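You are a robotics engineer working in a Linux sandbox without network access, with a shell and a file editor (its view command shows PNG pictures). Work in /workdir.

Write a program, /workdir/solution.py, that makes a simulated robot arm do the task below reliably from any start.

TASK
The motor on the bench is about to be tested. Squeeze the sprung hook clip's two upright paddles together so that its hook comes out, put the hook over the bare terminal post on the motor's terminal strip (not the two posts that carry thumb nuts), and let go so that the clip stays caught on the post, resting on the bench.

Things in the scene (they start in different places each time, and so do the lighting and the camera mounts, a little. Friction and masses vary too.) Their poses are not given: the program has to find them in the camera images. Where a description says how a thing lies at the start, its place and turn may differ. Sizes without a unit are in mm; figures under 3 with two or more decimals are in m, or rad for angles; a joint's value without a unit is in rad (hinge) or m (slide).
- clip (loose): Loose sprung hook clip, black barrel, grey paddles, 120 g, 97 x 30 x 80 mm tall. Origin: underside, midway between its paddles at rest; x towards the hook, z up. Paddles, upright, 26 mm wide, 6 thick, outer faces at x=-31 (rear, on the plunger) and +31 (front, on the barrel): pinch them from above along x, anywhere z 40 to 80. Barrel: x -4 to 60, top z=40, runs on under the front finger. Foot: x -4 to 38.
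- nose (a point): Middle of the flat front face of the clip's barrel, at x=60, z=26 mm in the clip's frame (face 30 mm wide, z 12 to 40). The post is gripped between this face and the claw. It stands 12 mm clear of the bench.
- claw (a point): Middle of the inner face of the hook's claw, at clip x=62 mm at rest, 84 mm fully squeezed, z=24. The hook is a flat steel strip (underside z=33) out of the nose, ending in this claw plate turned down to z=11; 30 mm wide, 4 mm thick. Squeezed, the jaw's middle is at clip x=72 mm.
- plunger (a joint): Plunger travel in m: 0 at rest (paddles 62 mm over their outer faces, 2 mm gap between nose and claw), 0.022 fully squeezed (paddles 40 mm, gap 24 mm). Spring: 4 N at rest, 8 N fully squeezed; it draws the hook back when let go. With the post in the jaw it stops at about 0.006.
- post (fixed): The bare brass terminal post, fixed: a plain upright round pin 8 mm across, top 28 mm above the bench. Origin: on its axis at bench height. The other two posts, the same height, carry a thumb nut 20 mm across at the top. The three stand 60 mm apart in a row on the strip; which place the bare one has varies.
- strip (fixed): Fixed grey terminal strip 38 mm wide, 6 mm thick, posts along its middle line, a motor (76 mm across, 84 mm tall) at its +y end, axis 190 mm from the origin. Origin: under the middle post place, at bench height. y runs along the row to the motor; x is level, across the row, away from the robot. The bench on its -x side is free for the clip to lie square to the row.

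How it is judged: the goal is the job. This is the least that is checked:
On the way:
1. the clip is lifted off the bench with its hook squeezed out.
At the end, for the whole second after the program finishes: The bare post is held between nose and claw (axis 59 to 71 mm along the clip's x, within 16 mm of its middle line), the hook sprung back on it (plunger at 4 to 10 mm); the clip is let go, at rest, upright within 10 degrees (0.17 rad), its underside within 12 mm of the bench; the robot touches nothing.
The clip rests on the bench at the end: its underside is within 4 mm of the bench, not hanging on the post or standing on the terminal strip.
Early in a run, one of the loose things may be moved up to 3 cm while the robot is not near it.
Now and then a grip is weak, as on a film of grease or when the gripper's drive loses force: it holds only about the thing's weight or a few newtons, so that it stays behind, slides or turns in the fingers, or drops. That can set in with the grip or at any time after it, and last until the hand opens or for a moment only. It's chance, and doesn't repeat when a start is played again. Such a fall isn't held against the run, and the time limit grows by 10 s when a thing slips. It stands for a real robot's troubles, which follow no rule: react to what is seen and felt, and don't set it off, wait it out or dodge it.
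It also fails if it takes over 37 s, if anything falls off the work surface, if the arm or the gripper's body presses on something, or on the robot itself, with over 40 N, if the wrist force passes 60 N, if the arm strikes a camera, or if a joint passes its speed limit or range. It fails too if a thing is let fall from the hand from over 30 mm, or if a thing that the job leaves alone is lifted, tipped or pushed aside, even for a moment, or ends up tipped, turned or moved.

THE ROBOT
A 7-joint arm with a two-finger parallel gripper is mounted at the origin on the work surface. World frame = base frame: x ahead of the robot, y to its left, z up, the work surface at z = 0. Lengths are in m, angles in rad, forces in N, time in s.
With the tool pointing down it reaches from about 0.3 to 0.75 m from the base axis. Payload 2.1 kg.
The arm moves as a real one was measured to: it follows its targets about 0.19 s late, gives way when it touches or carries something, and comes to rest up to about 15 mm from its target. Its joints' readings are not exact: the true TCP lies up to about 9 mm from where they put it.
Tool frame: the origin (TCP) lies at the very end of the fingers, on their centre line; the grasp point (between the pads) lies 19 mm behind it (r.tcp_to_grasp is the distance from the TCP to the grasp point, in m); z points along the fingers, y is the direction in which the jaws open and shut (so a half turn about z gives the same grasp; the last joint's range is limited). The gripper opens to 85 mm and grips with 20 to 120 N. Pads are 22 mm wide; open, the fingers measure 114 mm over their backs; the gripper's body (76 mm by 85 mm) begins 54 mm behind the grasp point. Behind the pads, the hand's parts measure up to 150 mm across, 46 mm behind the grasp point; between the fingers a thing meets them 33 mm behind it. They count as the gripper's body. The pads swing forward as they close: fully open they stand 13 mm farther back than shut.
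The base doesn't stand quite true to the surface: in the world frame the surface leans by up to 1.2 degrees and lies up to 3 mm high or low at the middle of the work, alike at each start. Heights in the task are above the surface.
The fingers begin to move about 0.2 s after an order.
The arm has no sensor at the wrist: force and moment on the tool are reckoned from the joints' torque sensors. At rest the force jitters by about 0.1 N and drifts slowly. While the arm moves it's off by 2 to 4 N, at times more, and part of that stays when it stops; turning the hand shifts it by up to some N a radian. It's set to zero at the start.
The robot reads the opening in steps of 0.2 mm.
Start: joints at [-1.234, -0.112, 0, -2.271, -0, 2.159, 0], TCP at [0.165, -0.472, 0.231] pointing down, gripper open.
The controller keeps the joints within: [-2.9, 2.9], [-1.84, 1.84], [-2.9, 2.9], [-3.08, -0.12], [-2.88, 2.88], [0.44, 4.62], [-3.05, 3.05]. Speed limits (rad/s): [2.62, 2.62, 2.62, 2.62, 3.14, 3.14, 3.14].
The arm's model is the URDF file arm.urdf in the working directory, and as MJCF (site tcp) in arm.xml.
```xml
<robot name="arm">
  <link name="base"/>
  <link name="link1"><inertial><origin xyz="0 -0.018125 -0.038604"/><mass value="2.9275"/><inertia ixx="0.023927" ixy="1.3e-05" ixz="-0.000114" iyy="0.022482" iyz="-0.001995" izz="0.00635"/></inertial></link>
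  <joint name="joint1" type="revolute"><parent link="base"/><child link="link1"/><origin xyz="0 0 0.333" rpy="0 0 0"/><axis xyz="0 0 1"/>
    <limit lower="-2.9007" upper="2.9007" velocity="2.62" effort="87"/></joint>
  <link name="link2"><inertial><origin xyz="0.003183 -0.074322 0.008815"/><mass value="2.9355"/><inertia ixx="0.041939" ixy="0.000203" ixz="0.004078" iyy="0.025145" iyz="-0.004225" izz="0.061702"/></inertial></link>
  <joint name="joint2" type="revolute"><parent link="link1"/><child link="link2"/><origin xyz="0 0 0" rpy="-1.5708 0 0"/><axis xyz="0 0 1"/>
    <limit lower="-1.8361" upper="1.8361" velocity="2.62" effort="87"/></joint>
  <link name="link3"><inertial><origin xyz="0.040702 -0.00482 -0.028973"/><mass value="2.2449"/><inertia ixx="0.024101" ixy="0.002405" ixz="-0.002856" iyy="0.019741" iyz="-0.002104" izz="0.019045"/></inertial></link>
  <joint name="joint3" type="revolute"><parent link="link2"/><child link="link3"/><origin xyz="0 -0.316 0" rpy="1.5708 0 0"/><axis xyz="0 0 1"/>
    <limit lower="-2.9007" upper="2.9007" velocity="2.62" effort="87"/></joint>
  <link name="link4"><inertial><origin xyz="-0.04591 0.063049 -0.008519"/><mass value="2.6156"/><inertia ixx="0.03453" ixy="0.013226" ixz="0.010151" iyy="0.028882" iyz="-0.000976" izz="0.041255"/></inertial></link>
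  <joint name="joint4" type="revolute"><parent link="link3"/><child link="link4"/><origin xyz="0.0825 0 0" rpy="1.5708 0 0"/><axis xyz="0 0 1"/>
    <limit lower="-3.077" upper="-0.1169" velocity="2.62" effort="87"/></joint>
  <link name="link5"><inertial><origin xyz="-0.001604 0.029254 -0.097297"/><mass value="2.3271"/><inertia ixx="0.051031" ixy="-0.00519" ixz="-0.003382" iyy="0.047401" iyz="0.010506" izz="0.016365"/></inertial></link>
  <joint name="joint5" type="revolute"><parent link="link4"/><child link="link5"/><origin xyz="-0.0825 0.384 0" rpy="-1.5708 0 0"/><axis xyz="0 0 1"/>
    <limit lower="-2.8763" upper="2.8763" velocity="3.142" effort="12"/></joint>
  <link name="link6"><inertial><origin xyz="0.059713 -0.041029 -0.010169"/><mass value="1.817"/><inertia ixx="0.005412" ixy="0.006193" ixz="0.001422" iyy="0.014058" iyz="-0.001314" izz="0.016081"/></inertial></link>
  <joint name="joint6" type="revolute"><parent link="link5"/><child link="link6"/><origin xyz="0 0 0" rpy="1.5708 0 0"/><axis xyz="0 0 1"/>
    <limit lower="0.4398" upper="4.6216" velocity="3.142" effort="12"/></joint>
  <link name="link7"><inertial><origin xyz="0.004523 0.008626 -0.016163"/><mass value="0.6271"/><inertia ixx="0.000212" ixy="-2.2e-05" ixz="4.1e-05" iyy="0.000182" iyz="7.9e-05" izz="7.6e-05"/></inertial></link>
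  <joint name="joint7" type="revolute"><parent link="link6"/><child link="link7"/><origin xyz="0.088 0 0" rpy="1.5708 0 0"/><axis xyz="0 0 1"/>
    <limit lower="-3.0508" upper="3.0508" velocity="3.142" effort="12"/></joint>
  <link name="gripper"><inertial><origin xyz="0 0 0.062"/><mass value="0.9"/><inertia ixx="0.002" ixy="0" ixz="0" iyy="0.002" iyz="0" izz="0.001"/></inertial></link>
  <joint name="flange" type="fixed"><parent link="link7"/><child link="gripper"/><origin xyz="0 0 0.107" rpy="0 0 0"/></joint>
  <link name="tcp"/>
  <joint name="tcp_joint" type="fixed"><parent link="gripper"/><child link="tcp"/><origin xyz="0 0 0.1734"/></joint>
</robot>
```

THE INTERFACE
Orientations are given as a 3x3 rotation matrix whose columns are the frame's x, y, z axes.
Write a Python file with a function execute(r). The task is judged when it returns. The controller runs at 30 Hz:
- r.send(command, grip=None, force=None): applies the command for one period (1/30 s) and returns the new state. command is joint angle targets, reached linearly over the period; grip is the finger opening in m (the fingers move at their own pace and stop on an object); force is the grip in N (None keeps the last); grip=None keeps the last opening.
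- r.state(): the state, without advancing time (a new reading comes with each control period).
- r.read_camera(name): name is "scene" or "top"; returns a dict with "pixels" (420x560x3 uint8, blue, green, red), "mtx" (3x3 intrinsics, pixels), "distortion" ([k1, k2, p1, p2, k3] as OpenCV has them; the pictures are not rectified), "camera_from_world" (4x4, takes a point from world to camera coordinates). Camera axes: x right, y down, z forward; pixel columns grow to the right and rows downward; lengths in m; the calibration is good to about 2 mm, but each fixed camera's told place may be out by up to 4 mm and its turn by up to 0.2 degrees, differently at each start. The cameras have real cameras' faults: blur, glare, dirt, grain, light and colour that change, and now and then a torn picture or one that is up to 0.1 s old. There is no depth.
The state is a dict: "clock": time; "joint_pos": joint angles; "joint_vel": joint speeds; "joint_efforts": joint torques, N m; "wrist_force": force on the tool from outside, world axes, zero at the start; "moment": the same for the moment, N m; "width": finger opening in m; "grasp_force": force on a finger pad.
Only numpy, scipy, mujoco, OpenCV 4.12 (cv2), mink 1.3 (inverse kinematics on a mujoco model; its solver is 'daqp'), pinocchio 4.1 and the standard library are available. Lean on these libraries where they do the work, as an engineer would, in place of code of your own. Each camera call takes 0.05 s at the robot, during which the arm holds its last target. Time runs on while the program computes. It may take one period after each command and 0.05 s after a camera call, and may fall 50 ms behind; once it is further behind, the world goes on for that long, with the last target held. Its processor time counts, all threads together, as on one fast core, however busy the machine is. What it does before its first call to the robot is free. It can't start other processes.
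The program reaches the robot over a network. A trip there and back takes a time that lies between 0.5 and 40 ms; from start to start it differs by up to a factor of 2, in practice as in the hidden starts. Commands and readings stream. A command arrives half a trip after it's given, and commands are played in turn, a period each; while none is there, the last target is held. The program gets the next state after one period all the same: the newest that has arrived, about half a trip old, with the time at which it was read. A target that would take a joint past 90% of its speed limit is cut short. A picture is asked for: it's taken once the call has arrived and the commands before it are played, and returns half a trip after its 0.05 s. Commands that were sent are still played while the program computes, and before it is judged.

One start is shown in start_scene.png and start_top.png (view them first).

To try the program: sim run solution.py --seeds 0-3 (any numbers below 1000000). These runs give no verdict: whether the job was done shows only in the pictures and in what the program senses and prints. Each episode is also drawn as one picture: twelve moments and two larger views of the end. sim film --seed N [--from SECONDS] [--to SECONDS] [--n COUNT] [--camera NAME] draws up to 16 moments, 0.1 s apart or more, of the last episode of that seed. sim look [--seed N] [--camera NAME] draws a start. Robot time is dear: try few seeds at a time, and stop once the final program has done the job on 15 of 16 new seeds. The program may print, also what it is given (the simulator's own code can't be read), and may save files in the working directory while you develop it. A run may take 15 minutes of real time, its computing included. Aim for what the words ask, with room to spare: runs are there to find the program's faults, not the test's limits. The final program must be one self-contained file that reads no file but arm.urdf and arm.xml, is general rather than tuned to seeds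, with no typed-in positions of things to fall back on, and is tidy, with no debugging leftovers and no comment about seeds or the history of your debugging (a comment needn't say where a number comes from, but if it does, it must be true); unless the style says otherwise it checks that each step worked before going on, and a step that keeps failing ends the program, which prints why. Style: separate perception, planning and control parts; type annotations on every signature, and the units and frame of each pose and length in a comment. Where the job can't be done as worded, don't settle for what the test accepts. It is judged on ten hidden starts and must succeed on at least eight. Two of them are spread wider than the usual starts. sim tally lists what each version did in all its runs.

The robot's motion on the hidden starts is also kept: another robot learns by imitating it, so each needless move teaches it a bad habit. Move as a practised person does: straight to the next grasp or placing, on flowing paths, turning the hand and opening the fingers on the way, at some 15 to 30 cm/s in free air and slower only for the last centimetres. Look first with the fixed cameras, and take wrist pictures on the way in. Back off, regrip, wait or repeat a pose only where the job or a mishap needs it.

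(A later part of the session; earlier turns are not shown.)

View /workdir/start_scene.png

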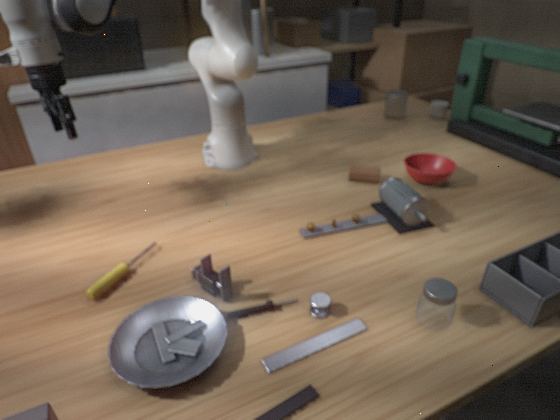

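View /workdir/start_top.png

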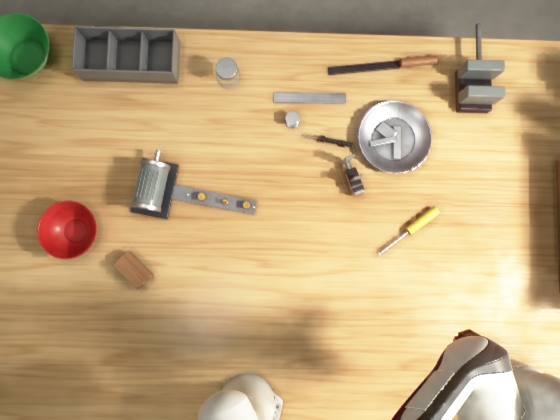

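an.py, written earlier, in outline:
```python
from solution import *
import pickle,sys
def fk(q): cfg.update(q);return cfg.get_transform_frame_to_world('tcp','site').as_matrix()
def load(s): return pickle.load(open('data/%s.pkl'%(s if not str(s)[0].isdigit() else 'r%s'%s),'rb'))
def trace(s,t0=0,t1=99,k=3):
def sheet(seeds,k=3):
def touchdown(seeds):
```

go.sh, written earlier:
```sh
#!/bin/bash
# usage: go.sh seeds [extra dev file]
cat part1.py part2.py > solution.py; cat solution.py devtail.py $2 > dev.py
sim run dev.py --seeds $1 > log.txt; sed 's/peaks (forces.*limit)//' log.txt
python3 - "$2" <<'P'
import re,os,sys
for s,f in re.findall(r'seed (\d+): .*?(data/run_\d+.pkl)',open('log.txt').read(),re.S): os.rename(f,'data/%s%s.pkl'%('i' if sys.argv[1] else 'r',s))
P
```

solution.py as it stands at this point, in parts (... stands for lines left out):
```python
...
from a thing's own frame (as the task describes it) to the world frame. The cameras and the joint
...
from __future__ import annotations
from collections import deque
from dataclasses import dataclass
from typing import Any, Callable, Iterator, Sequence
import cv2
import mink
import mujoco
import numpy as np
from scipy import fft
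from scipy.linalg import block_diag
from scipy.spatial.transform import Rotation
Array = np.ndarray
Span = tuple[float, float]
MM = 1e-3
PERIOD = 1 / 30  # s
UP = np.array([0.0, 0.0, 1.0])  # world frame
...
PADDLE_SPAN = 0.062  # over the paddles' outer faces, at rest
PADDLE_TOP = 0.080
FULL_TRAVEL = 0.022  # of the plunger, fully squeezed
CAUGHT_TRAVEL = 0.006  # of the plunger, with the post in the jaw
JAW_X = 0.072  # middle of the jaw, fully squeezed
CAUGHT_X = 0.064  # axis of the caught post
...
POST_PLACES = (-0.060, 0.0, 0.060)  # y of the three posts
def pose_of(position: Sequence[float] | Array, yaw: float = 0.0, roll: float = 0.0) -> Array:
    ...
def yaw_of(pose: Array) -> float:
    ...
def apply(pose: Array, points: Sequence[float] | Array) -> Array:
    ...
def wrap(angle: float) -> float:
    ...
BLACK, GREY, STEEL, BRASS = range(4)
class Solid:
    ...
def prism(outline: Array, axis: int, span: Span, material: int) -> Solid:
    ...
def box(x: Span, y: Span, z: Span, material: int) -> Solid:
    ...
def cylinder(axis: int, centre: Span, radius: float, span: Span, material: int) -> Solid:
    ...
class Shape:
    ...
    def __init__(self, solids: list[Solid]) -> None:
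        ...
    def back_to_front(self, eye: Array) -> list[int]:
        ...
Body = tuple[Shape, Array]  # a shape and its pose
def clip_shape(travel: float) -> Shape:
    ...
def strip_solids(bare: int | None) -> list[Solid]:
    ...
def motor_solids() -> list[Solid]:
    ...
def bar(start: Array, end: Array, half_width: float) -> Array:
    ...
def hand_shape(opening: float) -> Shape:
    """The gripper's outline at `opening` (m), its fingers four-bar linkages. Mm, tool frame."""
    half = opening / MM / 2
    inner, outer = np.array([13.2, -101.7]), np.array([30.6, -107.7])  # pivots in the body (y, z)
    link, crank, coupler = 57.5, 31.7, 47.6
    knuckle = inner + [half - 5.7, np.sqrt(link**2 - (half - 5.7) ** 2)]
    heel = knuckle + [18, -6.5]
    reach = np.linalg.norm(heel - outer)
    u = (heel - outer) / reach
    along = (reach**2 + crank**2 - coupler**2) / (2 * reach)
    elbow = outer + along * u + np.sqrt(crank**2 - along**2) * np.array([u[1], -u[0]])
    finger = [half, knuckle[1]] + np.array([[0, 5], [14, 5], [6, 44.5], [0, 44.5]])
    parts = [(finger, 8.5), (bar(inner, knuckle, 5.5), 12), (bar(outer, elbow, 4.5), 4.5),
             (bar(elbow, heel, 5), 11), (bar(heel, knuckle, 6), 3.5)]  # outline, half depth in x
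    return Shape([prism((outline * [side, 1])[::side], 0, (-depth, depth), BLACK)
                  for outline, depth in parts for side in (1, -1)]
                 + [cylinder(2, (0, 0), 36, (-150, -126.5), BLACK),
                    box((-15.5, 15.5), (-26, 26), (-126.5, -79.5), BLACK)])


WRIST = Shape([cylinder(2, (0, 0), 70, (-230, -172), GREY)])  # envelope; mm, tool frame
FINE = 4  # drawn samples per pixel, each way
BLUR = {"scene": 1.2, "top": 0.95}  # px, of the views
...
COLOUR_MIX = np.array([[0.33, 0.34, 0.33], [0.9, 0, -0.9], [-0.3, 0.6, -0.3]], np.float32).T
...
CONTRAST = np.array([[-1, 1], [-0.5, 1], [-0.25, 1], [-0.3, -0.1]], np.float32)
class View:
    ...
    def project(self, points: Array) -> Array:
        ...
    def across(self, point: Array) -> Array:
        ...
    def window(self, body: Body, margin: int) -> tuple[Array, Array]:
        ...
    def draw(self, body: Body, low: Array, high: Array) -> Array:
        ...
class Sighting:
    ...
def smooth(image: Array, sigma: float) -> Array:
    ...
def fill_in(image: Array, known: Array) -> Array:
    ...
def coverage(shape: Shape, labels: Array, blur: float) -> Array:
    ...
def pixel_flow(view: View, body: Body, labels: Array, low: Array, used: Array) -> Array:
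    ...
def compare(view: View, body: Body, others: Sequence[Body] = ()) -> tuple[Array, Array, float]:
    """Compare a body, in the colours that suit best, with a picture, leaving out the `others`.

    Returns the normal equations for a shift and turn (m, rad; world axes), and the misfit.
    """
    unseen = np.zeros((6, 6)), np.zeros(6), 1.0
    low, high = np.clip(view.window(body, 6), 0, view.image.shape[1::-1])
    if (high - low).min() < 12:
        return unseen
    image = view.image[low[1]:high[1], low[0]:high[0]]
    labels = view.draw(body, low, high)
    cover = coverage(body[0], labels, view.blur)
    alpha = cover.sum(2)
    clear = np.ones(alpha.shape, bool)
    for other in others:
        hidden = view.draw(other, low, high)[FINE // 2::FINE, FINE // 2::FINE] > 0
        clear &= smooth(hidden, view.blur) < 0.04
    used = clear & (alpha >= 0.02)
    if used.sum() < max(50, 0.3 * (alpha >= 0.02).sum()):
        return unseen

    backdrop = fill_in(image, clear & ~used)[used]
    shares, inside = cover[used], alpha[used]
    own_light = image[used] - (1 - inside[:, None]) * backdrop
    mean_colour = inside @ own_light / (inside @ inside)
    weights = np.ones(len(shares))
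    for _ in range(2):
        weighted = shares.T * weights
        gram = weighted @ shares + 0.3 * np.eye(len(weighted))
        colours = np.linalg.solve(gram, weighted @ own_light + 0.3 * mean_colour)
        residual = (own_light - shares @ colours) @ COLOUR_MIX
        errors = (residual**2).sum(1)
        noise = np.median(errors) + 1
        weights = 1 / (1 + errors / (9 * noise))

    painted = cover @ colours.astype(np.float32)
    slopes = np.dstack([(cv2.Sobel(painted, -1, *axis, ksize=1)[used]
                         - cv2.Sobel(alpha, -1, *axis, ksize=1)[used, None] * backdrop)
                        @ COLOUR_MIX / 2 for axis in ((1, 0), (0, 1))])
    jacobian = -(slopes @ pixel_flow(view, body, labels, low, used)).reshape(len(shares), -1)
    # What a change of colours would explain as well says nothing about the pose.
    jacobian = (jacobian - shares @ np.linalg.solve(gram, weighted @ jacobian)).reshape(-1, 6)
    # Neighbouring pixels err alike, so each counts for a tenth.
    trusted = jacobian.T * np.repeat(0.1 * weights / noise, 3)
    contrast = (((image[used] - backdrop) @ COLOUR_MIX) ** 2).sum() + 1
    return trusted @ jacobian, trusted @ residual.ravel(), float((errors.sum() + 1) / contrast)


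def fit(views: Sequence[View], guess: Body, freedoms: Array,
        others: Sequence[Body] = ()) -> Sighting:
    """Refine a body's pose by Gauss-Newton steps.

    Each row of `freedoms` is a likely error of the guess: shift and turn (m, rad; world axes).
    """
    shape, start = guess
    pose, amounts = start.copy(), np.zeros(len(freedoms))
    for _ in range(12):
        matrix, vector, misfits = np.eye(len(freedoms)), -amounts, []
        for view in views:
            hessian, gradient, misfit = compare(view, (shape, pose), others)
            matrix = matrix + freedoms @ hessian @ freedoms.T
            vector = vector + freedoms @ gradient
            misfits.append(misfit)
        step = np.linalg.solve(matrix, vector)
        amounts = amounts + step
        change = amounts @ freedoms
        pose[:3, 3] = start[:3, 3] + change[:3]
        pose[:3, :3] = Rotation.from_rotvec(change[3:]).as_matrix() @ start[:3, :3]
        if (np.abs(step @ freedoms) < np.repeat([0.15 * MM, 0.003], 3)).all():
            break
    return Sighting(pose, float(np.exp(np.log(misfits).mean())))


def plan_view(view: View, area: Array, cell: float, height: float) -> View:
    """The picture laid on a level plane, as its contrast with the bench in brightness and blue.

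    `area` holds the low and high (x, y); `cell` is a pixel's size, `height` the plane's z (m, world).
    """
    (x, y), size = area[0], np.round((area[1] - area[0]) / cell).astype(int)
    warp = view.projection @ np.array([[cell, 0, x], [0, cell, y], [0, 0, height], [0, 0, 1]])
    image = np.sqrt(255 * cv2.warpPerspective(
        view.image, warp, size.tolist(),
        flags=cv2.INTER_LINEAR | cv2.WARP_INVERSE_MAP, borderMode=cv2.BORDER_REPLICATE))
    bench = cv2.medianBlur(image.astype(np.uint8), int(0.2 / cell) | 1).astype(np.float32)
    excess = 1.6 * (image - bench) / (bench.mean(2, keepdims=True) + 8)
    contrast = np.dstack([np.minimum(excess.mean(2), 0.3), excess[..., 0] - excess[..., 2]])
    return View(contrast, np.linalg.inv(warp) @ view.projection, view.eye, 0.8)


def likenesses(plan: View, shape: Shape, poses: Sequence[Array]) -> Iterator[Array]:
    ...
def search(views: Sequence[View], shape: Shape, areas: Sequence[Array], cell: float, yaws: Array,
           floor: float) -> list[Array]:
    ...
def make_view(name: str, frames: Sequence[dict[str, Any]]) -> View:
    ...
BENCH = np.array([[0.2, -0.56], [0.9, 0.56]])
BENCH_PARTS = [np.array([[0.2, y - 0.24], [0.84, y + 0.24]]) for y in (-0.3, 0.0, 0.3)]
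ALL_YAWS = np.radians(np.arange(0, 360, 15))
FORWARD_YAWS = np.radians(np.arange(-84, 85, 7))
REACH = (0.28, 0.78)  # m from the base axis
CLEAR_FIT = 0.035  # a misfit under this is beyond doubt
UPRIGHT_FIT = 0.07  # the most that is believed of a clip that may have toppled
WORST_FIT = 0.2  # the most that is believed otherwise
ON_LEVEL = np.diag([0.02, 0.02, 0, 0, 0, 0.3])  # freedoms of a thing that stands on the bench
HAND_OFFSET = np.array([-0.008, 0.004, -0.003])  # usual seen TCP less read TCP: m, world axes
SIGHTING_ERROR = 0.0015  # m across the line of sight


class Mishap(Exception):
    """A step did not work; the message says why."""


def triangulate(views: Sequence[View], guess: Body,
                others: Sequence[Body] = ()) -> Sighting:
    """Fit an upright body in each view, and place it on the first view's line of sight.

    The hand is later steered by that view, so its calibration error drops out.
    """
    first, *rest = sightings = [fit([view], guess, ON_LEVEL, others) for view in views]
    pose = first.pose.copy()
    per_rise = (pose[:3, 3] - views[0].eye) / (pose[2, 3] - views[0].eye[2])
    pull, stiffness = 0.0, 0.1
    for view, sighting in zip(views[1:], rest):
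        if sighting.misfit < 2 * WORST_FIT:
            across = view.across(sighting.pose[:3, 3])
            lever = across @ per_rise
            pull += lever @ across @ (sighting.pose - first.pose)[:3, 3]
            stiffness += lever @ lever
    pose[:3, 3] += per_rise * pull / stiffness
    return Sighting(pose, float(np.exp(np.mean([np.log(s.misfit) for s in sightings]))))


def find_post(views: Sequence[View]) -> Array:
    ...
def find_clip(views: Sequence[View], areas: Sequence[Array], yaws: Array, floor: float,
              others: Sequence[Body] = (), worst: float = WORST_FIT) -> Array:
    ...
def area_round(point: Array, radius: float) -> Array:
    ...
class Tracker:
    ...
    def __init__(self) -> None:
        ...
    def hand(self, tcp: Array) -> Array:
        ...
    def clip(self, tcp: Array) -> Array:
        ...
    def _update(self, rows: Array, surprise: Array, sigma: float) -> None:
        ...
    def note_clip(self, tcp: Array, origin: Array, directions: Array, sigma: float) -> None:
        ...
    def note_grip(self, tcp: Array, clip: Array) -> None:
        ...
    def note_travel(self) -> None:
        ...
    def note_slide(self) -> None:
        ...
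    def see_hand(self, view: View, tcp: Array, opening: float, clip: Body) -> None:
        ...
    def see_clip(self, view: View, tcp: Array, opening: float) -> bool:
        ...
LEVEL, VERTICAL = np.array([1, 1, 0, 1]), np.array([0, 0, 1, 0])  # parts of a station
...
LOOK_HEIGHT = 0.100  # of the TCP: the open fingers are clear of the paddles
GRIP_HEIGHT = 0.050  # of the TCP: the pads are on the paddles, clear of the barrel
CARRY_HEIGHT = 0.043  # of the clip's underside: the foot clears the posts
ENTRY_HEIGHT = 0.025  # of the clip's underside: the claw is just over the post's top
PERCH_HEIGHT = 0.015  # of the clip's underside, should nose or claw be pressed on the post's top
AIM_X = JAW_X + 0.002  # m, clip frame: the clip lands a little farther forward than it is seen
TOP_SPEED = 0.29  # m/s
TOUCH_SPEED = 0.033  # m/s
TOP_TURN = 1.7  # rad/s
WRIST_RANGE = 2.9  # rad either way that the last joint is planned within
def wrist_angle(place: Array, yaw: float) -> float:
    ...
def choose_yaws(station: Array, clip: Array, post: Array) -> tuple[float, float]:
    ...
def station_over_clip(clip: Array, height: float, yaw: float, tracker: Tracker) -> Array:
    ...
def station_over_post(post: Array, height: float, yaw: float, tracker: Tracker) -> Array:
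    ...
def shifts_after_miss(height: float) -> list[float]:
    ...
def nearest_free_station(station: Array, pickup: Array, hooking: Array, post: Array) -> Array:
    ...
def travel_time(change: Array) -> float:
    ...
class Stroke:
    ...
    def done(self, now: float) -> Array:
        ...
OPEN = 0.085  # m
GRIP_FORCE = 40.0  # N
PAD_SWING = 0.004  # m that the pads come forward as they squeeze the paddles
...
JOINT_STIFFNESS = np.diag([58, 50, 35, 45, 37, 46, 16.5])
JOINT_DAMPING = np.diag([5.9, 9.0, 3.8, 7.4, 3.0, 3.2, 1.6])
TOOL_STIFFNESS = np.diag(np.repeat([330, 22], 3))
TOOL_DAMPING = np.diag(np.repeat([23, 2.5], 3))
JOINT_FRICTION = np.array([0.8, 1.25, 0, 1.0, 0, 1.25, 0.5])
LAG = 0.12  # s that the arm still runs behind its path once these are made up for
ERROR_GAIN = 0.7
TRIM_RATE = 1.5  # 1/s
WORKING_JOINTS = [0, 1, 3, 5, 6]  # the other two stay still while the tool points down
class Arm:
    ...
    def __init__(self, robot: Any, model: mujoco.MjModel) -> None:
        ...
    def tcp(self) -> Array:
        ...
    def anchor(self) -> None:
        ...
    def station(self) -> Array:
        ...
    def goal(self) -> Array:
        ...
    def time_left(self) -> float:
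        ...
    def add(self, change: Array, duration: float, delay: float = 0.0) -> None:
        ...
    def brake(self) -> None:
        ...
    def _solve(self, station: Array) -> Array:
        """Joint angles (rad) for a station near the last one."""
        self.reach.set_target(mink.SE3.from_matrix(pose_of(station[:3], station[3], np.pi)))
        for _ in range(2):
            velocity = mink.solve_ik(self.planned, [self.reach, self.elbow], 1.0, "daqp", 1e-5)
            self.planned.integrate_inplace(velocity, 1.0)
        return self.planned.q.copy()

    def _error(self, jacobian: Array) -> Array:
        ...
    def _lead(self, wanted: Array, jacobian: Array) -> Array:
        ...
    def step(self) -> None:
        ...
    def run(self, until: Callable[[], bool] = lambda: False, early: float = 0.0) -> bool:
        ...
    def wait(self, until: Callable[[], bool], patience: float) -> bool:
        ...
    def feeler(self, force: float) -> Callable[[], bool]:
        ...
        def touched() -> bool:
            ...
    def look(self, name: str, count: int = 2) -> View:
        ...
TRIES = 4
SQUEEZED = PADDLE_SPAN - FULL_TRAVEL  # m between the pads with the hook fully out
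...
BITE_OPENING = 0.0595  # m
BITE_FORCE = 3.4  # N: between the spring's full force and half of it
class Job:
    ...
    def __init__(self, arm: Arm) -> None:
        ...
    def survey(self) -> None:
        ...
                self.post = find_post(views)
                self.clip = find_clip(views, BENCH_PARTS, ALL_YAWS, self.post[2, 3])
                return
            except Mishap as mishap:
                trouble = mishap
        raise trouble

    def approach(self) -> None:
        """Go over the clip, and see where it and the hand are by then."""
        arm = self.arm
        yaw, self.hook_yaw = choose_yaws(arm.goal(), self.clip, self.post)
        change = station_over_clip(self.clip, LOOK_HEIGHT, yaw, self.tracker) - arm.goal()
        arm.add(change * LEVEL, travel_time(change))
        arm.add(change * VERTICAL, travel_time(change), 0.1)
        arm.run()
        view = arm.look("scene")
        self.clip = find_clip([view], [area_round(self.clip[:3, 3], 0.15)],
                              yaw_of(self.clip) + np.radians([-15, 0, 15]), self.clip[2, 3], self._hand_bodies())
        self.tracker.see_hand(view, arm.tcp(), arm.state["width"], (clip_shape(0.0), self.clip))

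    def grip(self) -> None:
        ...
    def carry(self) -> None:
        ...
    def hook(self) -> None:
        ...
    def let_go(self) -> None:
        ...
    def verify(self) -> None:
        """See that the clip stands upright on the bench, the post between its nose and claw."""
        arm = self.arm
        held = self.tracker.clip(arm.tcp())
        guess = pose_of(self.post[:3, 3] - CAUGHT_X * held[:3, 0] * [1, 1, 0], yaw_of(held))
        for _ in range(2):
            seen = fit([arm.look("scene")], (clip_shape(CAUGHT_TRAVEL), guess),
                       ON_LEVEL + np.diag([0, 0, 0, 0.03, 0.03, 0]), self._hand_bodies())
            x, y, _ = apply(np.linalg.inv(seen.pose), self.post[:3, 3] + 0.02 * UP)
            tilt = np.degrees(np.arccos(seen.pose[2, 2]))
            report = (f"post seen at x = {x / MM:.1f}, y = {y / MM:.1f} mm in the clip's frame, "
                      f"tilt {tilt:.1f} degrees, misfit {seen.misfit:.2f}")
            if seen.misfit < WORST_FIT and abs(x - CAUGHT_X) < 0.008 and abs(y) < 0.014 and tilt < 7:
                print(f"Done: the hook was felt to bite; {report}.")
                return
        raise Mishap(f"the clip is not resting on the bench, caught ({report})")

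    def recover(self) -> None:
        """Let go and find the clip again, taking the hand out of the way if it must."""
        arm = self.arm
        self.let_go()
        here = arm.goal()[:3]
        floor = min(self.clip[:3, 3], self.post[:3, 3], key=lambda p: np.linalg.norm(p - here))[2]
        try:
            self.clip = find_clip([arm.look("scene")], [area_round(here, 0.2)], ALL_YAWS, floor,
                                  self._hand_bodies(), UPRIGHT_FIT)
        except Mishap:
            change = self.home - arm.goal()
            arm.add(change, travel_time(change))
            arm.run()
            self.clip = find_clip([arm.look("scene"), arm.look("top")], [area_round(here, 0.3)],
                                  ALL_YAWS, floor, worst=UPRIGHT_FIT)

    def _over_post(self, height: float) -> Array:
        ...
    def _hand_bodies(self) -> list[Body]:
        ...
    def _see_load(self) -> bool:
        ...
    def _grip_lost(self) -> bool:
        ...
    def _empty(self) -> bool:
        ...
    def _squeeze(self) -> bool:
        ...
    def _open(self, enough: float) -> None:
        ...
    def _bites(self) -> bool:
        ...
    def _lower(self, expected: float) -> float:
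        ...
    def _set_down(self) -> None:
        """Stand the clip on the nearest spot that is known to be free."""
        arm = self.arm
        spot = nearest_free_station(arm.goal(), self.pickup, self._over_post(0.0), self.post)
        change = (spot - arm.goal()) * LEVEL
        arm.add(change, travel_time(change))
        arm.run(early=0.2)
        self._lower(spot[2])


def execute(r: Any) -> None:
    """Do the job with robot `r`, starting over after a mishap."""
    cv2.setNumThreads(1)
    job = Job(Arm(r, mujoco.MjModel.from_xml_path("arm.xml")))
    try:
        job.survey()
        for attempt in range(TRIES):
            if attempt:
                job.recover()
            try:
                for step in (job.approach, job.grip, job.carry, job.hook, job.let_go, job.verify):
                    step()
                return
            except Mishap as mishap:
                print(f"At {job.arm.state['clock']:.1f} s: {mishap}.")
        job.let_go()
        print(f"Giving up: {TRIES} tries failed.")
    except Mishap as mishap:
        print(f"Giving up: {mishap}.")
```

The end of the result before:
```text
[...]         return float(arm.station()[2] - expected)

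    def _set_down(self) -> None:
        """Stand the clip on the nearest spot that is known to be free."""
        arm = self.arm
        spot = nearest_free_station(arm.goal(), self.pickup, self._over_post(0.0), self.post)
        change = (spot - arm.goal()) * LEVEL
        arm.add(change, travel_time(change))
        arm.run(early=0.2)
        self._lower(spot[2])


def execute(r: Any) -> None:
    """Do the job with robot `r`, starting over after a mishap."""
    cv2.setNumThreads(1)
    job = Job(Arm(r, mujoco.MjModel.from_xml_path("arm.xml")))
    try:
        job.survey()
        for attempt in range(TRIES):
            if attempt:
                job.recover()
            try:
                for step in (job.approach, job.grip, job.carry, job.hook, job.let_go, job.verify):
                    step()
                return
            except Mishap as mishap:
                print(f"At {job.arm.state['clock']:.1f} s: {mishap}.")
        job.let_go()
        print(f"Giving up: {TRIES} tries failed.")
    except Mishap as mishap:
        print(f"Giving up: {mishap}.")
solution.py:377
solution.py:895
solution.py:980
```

```bash
cd /workdir; sed -n 377p solution.py; python3 - <<'E'
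def rep(t,a,b):
    assert t.count(a)==1,(t.count(a),a);return t.replace(a,b)
t=open('part1.py').read()
t=rep(t,"`area` holds the low and high (x, y); `cell` is a pixel's size, `height` the plane's z (m, world).","`area` is its low and high (x, y), `cell` a pixel's size and `height` its z (m, world frame).")
t=rep(t,"its fingers four-bar linkages. Mm, tool frame.","with four-bar fingers. Figures: mm, tool frame.")
open('part1.py','w').write(t)
t=open('part2.py').read()
t=rep(t,"self.clip[2, 3], self._hand_bodies())","self.clip[2, 3],\n                              self._hand_bodies())")
t=rep(t,"guess: Body,\n                others: Sequence[Body] = ()) -> Sighting:","guess: Body, others: Sequence[Body] = ()) -> Sighting:")
t=rep(t,"            if seen.misfit < WORST_FIT and abs(x - CAUGHT_X) < 0.008 and abs(y) < 0.014 and tilt < 7:","            in_jaw = abs(x - CAUGHT_X) < 0.008 and abs(y) < 0.014\n            if seen.misfit < WORST_FIT and in_jaw and tilt < 7:")
t=rep(t,"TRIES = 4\n","TRIES = 4\nLAST_START = 26.0  # s: a try begun later would not end in time\n")
t=t[:t.index("def execute(")]+'''def execute(r: Any) -> None:
    """Do the job with robot `r`, starting over after a mishap."""
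    cv2.setNumThreads(1)
    job = Job(Arm(r, mujoco.MjModel.from_xml_path("arm.xml")))
    try:
        job.survey()
        tries = 1
        while not job.attempt():
            job.let_go()
            if tries == TRIES or job.arm.state["clock"] > LAST_START:
                raise Mishap(f"{tries} tries failed, and there is no time for another")
            job.recover()
            tries += 1
    except Mishap as mishap:
        print(f"Giving up: {mishap}.")
'''
t=rep(t,'''        """Let go and find the clip again, taking the hand out of the way if it must."""
        arm = self.arm
        self.let_go()
''','''        """Find the clip again after a mishap, taking the hand out of the way if it must."""
        arm = self.arm
''')
t=rep(t,"    def approach(self)",'''    def attempt(self) -> bool:
        """Go through the steps once; False, with the reason printed, if one of them failed."""
        try:
            for step in (self.approach, self.grip, self.carry, self.hook, self.let_go, self.verify):
                step()
        except Mishap as mishap:
            print(f"At {self.arm.state['clock']:.1f} s: {mishap}.")
            return False
        return True

    def approach(self)''')
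open('part2.py','w').write(t)
t=open('inj.py').read();t=t[:t.index("MODES={")]+"MODES={433:('carry',.9,.068,.4),575:('carry',0.,.068,.5),594:('carry',1.0,.055,.15),518:('_lower',.75,.056,99)}\n";open('inj.py','w').write(t)
E
./go.sh 0,1,3,5 inj.py;python3 - <<'E'
from an import *
sheet(['i0','i1','i3','i5'],2.5)
o=[]
for s in [*range(12),*range(16,23)]:
    d=load(s);V=[make_view(d['F'][k][1],[f[2] for f in d['F'][k:k+2]]) for k in(0,2)];g=d['FITS'][0][1]
    m=np.sort([np.prod([compare(v,(Shape(strip_solids(n)),g),[(Shape(motor_solids()),g)])[2] for v in V]) for n in range(3)]);o.append(m[1]/m[0])
print('bare-post margins',np.array(o))
E
```

View /workdir/pics/z.png

```text
    `area` holds the low and high (x, y); `cell` is a pixel's size, `height` the plane's z (m, world).
seed 0: ran (17.74 s, 0.33 s of it while the program computed)
  : {'wrist_N': 9.84, 'joint_speed': 0.24}
  printed:
    INJECT ('carry', 0.9, 0.068, 0.4)
     3.03 approach        [-8.4  3.2 -2.9  0.   0.   0. ] off goal [ 0.1  0.7 -0.4]  [0.03, 0.027]
     4.40 grip            [ -8.4   3.2  -2.9 -11.   -4.2 -53.6] off goal [0. 0. 0.]  []
     7.10 _lower          [ -8.4   3.2  -2.9 -11.   -4.2 -53.6] off goal [0. 0. 0.] gap 38.9 []
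     7.10 _set_down       [ -8.4   3.2  -2.9 -11.   -4.2 -53.6] off goal [0. 0. 0.]  []
    At 7.1 s: the grip failed on the way.
     8.60 recover         [ -8.4   3.2  -2.9 -11.   -4.2 -53.6] off goal [-0.3 -0.8  0.6]  [0.014]
     9.81 approach        [-12.1   4.   -2.1 -11.   -4.  -54.1] off goal [-1.   1.2 -0.8]  [0.012, 0.025]
    11.21 grip            [-12.1   4.   -2.1 -11.   -2.4 -53.8] off goal [0. 0. 0.]  []
    13.24 carry           [ -8.6   2.7  -1.  -10.9  -2.8 -55.2] off goal [-2.4  2.4 -1.1]  [0.008, 0.013]
    14.88 _lower          [ -8.6   2.7  -1.  -10.9  -2.8 -55.2] off goal [0. 0. 0.] gap 1.2 []
    15.34 _bites          [ -8.6   2.7  -1.  -10.9  -2.8 -55.2] off goal [-1.1  0.1  0.9] (True, 0.0) []
    Done: the hook was felt to bite; post seen at x = 65.4, y = 3.1 mm in the clip's frame, tilt 1.1 degrees, misfit 0.02.
    data/run_1799218114940741220.pkl [0.051, 0.018, 0.062, 0.028, 0.031]
seed 1: ran (16.26 s, 0.43 s of it while the program computed)
  : {'wrist_N': 9.13, 'joint_speed': 0.42}
  printed:
    INJECT ('carry', 0.0, 0.068, 0.5)
     3.58 approach        [-4.   4.1 -8.2  0.   0.   0. ] off goal [-0.5  0.9 -0.7]  [0.022, 0.047]
     4.97 grip            [ -4.    4.1  -8.2 -11.   -3.  -53.9] off goal [0. 0. 0.]  []
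     6.08 _lower          [ -4.    4.1  -8.2 -11.   -3.  -53.9] off goal [0. 0. 0.] gap 33.9 []
     6.08 _set_down       [ -4.    4.1  -8.2 -11.   -3.  -53.9] off goal [0. 0. 0.]  []
    At 6.1 s: the grip failed on the way.
     7.58 recover         [ -4.    4.1  -8.2 -11.   -3.  -53.9] off goal [-0.1  0.   0.1]  [0.022]
     8.32 approach        [ -3.4   4.   -8.3 -11.   -3.  -53.8] off goal [-0.9  2.1 -0.6]  [0.022, 0.044]
     9.68 grip            [ -3.4   4.   -8.3 -11.   -2.5 -53.4] off goal [0. 0. 0.]  []
    11.96 carry           [-10.3   8.4 -12.5 -10.9   6.7 -49. ] off goal [-1.8  1.1 -1.3]  [0.016, 0.024]
    13.39 _lower          [-10.3   8.4 -12.5 -10.9   6.7 -49. ] off goal [0. 0. 0.] gap 2.7 []
    13.86 _bites          [-10.3   8.4 -12.5 -10.9   6.7 -49. ] off goal [0.4 0.  0.9] (True, 0.0) []
    Done: the hook was felt to bite; post seen at x = 65.2, y = 2.7 mm in the clip's frame, tilt 1.9 degrees, misfit 0.01.
    data/run_1799218114220050295.pkl [0.037, 0.011, 0.024, 0.017, 0.053]
seed 3: ran (12.38 s, 0.42 s of it while the program computed)
  : {'wrist_N': 10.74, 'joint_speed': 0.66}
  printed:
    INJECT ('carry', 1.0, 0.055, 0.15)
     3.49 approach        [-6.3  3.9 -5.3  0.   0.   0. ] off goal [-0.1  0.8 -0.7]  [0.01, 0.028]
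     5.06 grip            [ -6.3   3.9  -5.3 -11.    1.4 -53.2] off goal [0. 0. 0.]  []
    At 6.8 s: the grip gave for a moment; going on.
     8.14 carry           [ -6.8   1.2  -5.9 -10.9   2.1 -49. ] off goal [-1.9  1.  -0.8]  [0.026, 0.012, 0.024, 0.028]
     9.51 _lower          [ -6.8   1.2  -5.9 -10.9   2.1 -49. ] off goal [0. 0. 0.] gap 4.8 []
     9.97 _bites          [ -6.8   1.2  -5.9 -10.9   2.1 -49. ] off goal [2.2 0.4 1.1] (True, 0.0) []
    Done: the hook was felt to bite; post seen at x = 65.4, y = -2.3 mm in the clip's frame, tilt 4.1 degrees, misfit 0.02.
    data/run_1799218109193869060.pkl [0.075, 0.018, 0.044, 0.01, 0.021]
seed 5: ran (17.68 s, 0.36 s of it while the program computed)
  : {'wrist_N': 10.16, 'joint_speed': 0.24}
  printed:
    INJECT ('_lower', 0.75, 0.056, 99)
     3.43 approach        [-7.2  3.  -4.9  0.   0.   0. ] off goal [ 0.   0.6 -0.1]  [0.025, 0.038]
     4.80 grip            [ -7.2   3.   -4.9 -11.   -4.  -53.9] off goal [0. 0. 0.]  []
     7.13 carry           [-10.5   3.8  -6.5 -11.   -0.1 -52.2] off goal [-1.8  0.9 -1. ]  [0.03, 0.02]
     8.73 _lower          [-10.5   3.8  -6.5 -11.   -0.1 -52.2] off goal [0. 0. 0.] gap -3.4 []
    At 8.7 s: the grip failed at the post.
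     9.88 recover         [-10.5   3.8  -6.5 -11.   -0.1 -52.2] off goal [0.4 0.2 0.5]  [0.028]
    10.61 approach        [-10.8   3.9  -6.2 -10.9   0.  -52.5] off goal [-0.6 -0.  -0.1]  [0.028, 0.024]
    11.97 grip            [-10.8   3.9  -6.2 -11.   -1.3 -53.1] off goal [0. 0. 0.]  []
    13.18 carry           [ -9.9   3.3  -6.4 -11.    1.2 -52.8] off goal [-2.2 -0.8 -1.1]  [0.029, 0.024]
    14.81 _lower          [ -9.9   3.3  -6.4 -11.    1.2 -52.8] off goal [0. 0. 0.] gap 0.6 []
    15.28 _bites          [ -9.9   3.3  -6.4 -11.    1.2 -52.8] off goal [-0.9 -0.3  0.6] (True, 0.0) []
    Done: the hook was felt to bite; post seen at x = 67.4, y = -0.8 mm in the clip's frame, tilt 0.6 degrees, misfit 0.02.
    data/run_1799218114077966543.pkl [0.13, 0.027, 0.053, 0.043, 0.022]
seed 0 drawn, picture: /workdir/pics/film_49_0.png
seed 1 drawn, picture: /workdir/pics/film_49_1.png
seed 3 drawn, picture: /workdir/pics/film_49_3.png
seed 5 drawn, picture: /workdir/pics/film_49_5.png
4 run
bare-post margins [2.2 2.6 2.5 1.7 2.  2.1 2.6 3.1 2.3 2.  2.5 1.7 1.8 2.1 1.5 2.7 1.9 3.1 4.9]
```

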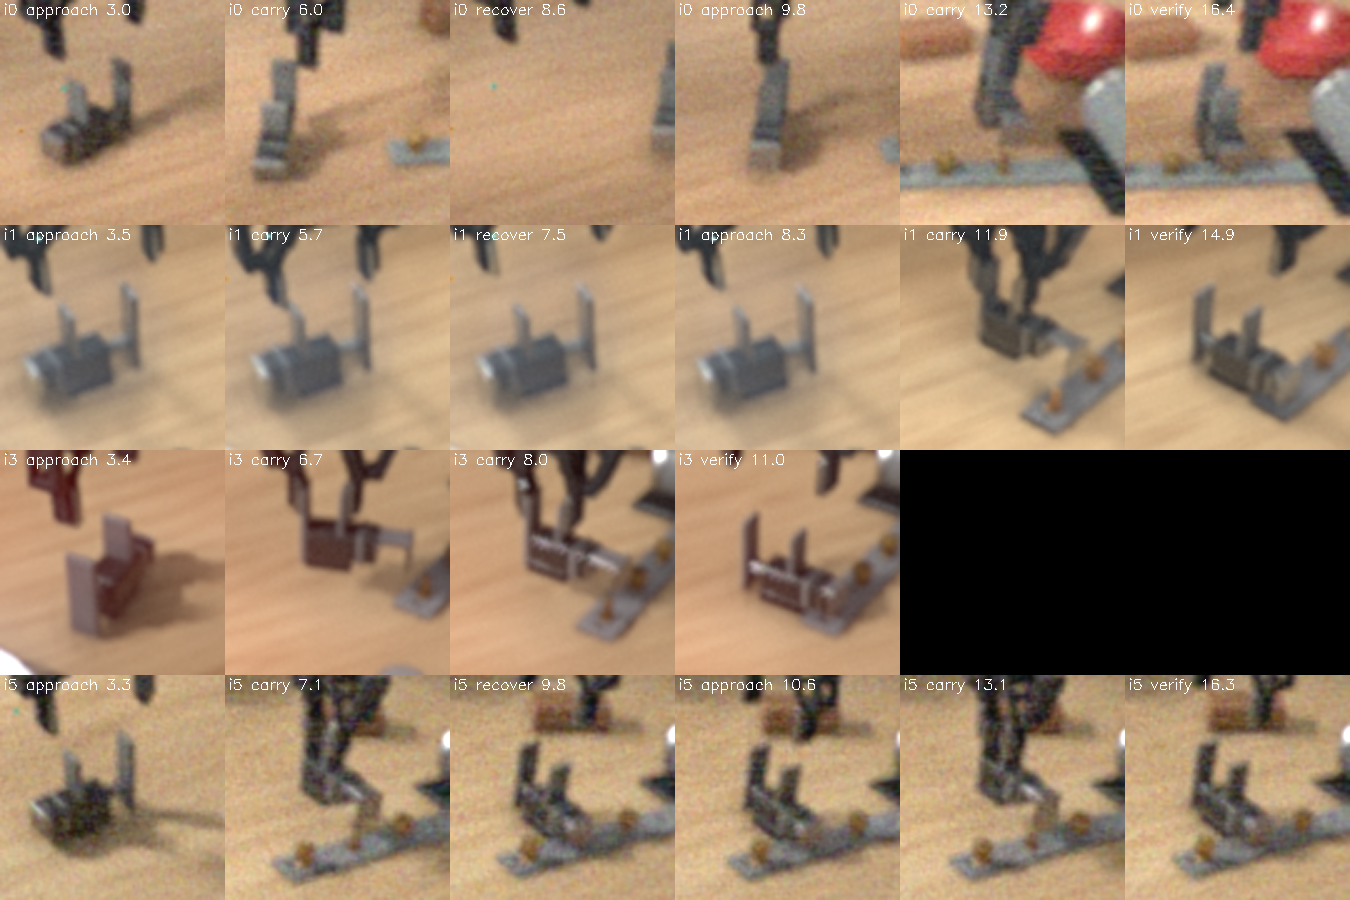

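```bash
cd /workdir; python3 - <<'E'
def rep(t,a,b):
    assert t.count(a)==1,(t.count(a),a);return t.replace(a,b)
t=open('part2.py').read()
t=rep(t,"""        arm.run(early=0.2)
        self._lower(spot[2])
""","""        if arm.run(self._empty, early=0.2):
            arm.brake()
        else:
            self._lower(spot[2])
""")
t=rep(t,'f"{tries} tries failed, and there is no time for another"','f"the job failed in each of {tries} tries"')
t=rep(t,"""        for _ in range(2):
            seen = fit([arm.look("scene")], (clip_shape(CAUGHT_TRAVEL), guess),
                       ON_LEVEL + np.diag([0, 0, 0, 0.03, 0.03, 0]), self._hand_bodies())
""","""        freedoms = block_diag(ON_LEVEL[:2, :3], np.diag([0.01, 0.04, 0.1]) @ guess[:3, :3].T)
        for _ in range(2):
            seen = fit([arm.look("scene")], (clip_shape(CAUGHT_TRAVEL), guess), freedoms,
                       self._hand_bodies())
""")
open('part2.py','w').write(t)
E
cat part1.py part2.py > solution.py; awk 'length>100{print "long:"FNR}' solution.py; python3 - <<'E'
import ast
T=ast.parse(open('/workdir/solution.py').read())
for n in ast.walk(T):
    if isinstance(n,ast.FunctionDef) and (n.returns is None or any(a.annotation is None and a.arg!='self' for a in n.args.args)):print('unannotated',n.name)
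used={n.id for n in ast.walk(T) if isinstance(n,ast.Name) and isinstance(n.ctx,ast.Load)}|{n.attr for n in ast.walk(T) if isinstance(n,ast.Attribute)}
print('unused',{n.id for n in ast.walk(T) if isinstance(n,ast.Name)}-used,{n.name for n in ast.walk(T) if isinstance(n,(ast.FunctionDef,ast.alias))}-used)
E
sim run solution.py --seeds 1000-1007 | sed 's/peaks (forces.*limit)//'
```

```text
unused {'PADDLE_TOP', '_'} {'annotations', '__init__', 'execute', 'numpy'}
seed 1000: ran (11.37 s, 0.46 s of it while the program computed)
  : {'wrist_N': 9.98, 'joint_speed': 0.34}
  printed:
    Done: the hook was felt to bite; post seen at x = 64.8, y = 2.2 mm in the clip's frame, tilt 0.4 degrees, misfit 0.01.
seed 1001: ran (11.75 s, 0.3 s of it while the program computed)
  : {'wrist_N': 11.88, 'joint_speed': 0.49}
  printed:
    Done: the hook was felt to bite; post seen at x = 64.9, y = -0.2 mm in the clip's frame, tilt 2.7 degrees, misfit 0.03.
seed 1002: ran (12.62 s, 0.37 s of it while the program computed)
  : {'wrist_N': 12.17, 'joint_speed': 0.45}
  printed:
    Done: the hook was felt to bite; post seen at x = 66.5, y = 4.4 mm in the clip's frame, tilt 1.8 degrees, misfit 0.01.
seed 1003: ran (10.97 s, 0.5 s of it while the program computed)
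  : {'wrist_N': 8.76, 'joint_speed': 0.57}
  printed:
    Done: the hook was felt to bite; post seen at x = 64.5, y = 5.3 mm in the clip's frame, tilt 0.7 degrees, misfit 0.02.
seed 1004: ran (11.22 s, 0.41 s of it while the program computed)
  : {'wrist_N': 10.72, 'joint_speed': 0.22}
  printed:
    Done: the hook was felt to bite; post seen at x = 66.5, y = 2.7 mm in the clip's frame, tilt 0.8 degrees, misfit 0.02.
seed 1005: ran (11.71 s, 0.53 s of it while the program computed)
  : {'wrist_N': 9.98, 'joint_speed': 0.25}
  printed:
    Done: the hook was felt to bite; post seen at x = 66.4, y = 0.2 mm in the clip's frame, tilt 0.7 degrees, misfit 0.01.
seed 1006: ran (12.17 s, 0.38 s of it while the program computed)
  : {'wrist_N': 10.49, 'joint_speed': 0.55}
  printed:
    Done: the hook was felt to bite; post seen at x = 64.2, y = 2.5 mm in the clip's frame, tilt 1.0 degrees, misfit 0.01.
seed 1007: ran (10.77 s, 0.32 s of it while the program computed)
  : {'wrist_N': 10.34, 'joint_speed': 0.42}
  printed:
    Done: the hook was felt to bite; post seen at x = 66.4, y = 2.6 mm in the clip's frame, tilt 0.8 degrees, misfit 0.01.
seed 1000 drawn, picture: /workdir/pics/film_57_1000.png
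seed 1001 drawn, picture: /workdir/pics/film_57_1001.png
seed 1002 drawn, picture: /workdir/pics/film_57_1002.png
seed 1003 drawn, picture: /workdir/pics/film_57_1003.png
seed 1004 drawn, picture: /workdir/pics/film_57_1004.png
seed 1005 drawn, picture: /workdir/pics/film_57_1005.png
seed 1006 drawn, picture: /workdir/pics/film_57_1006.png
seed 1007 drawn, picture: /workdir/pics/film_57_1007.png
8 run
```

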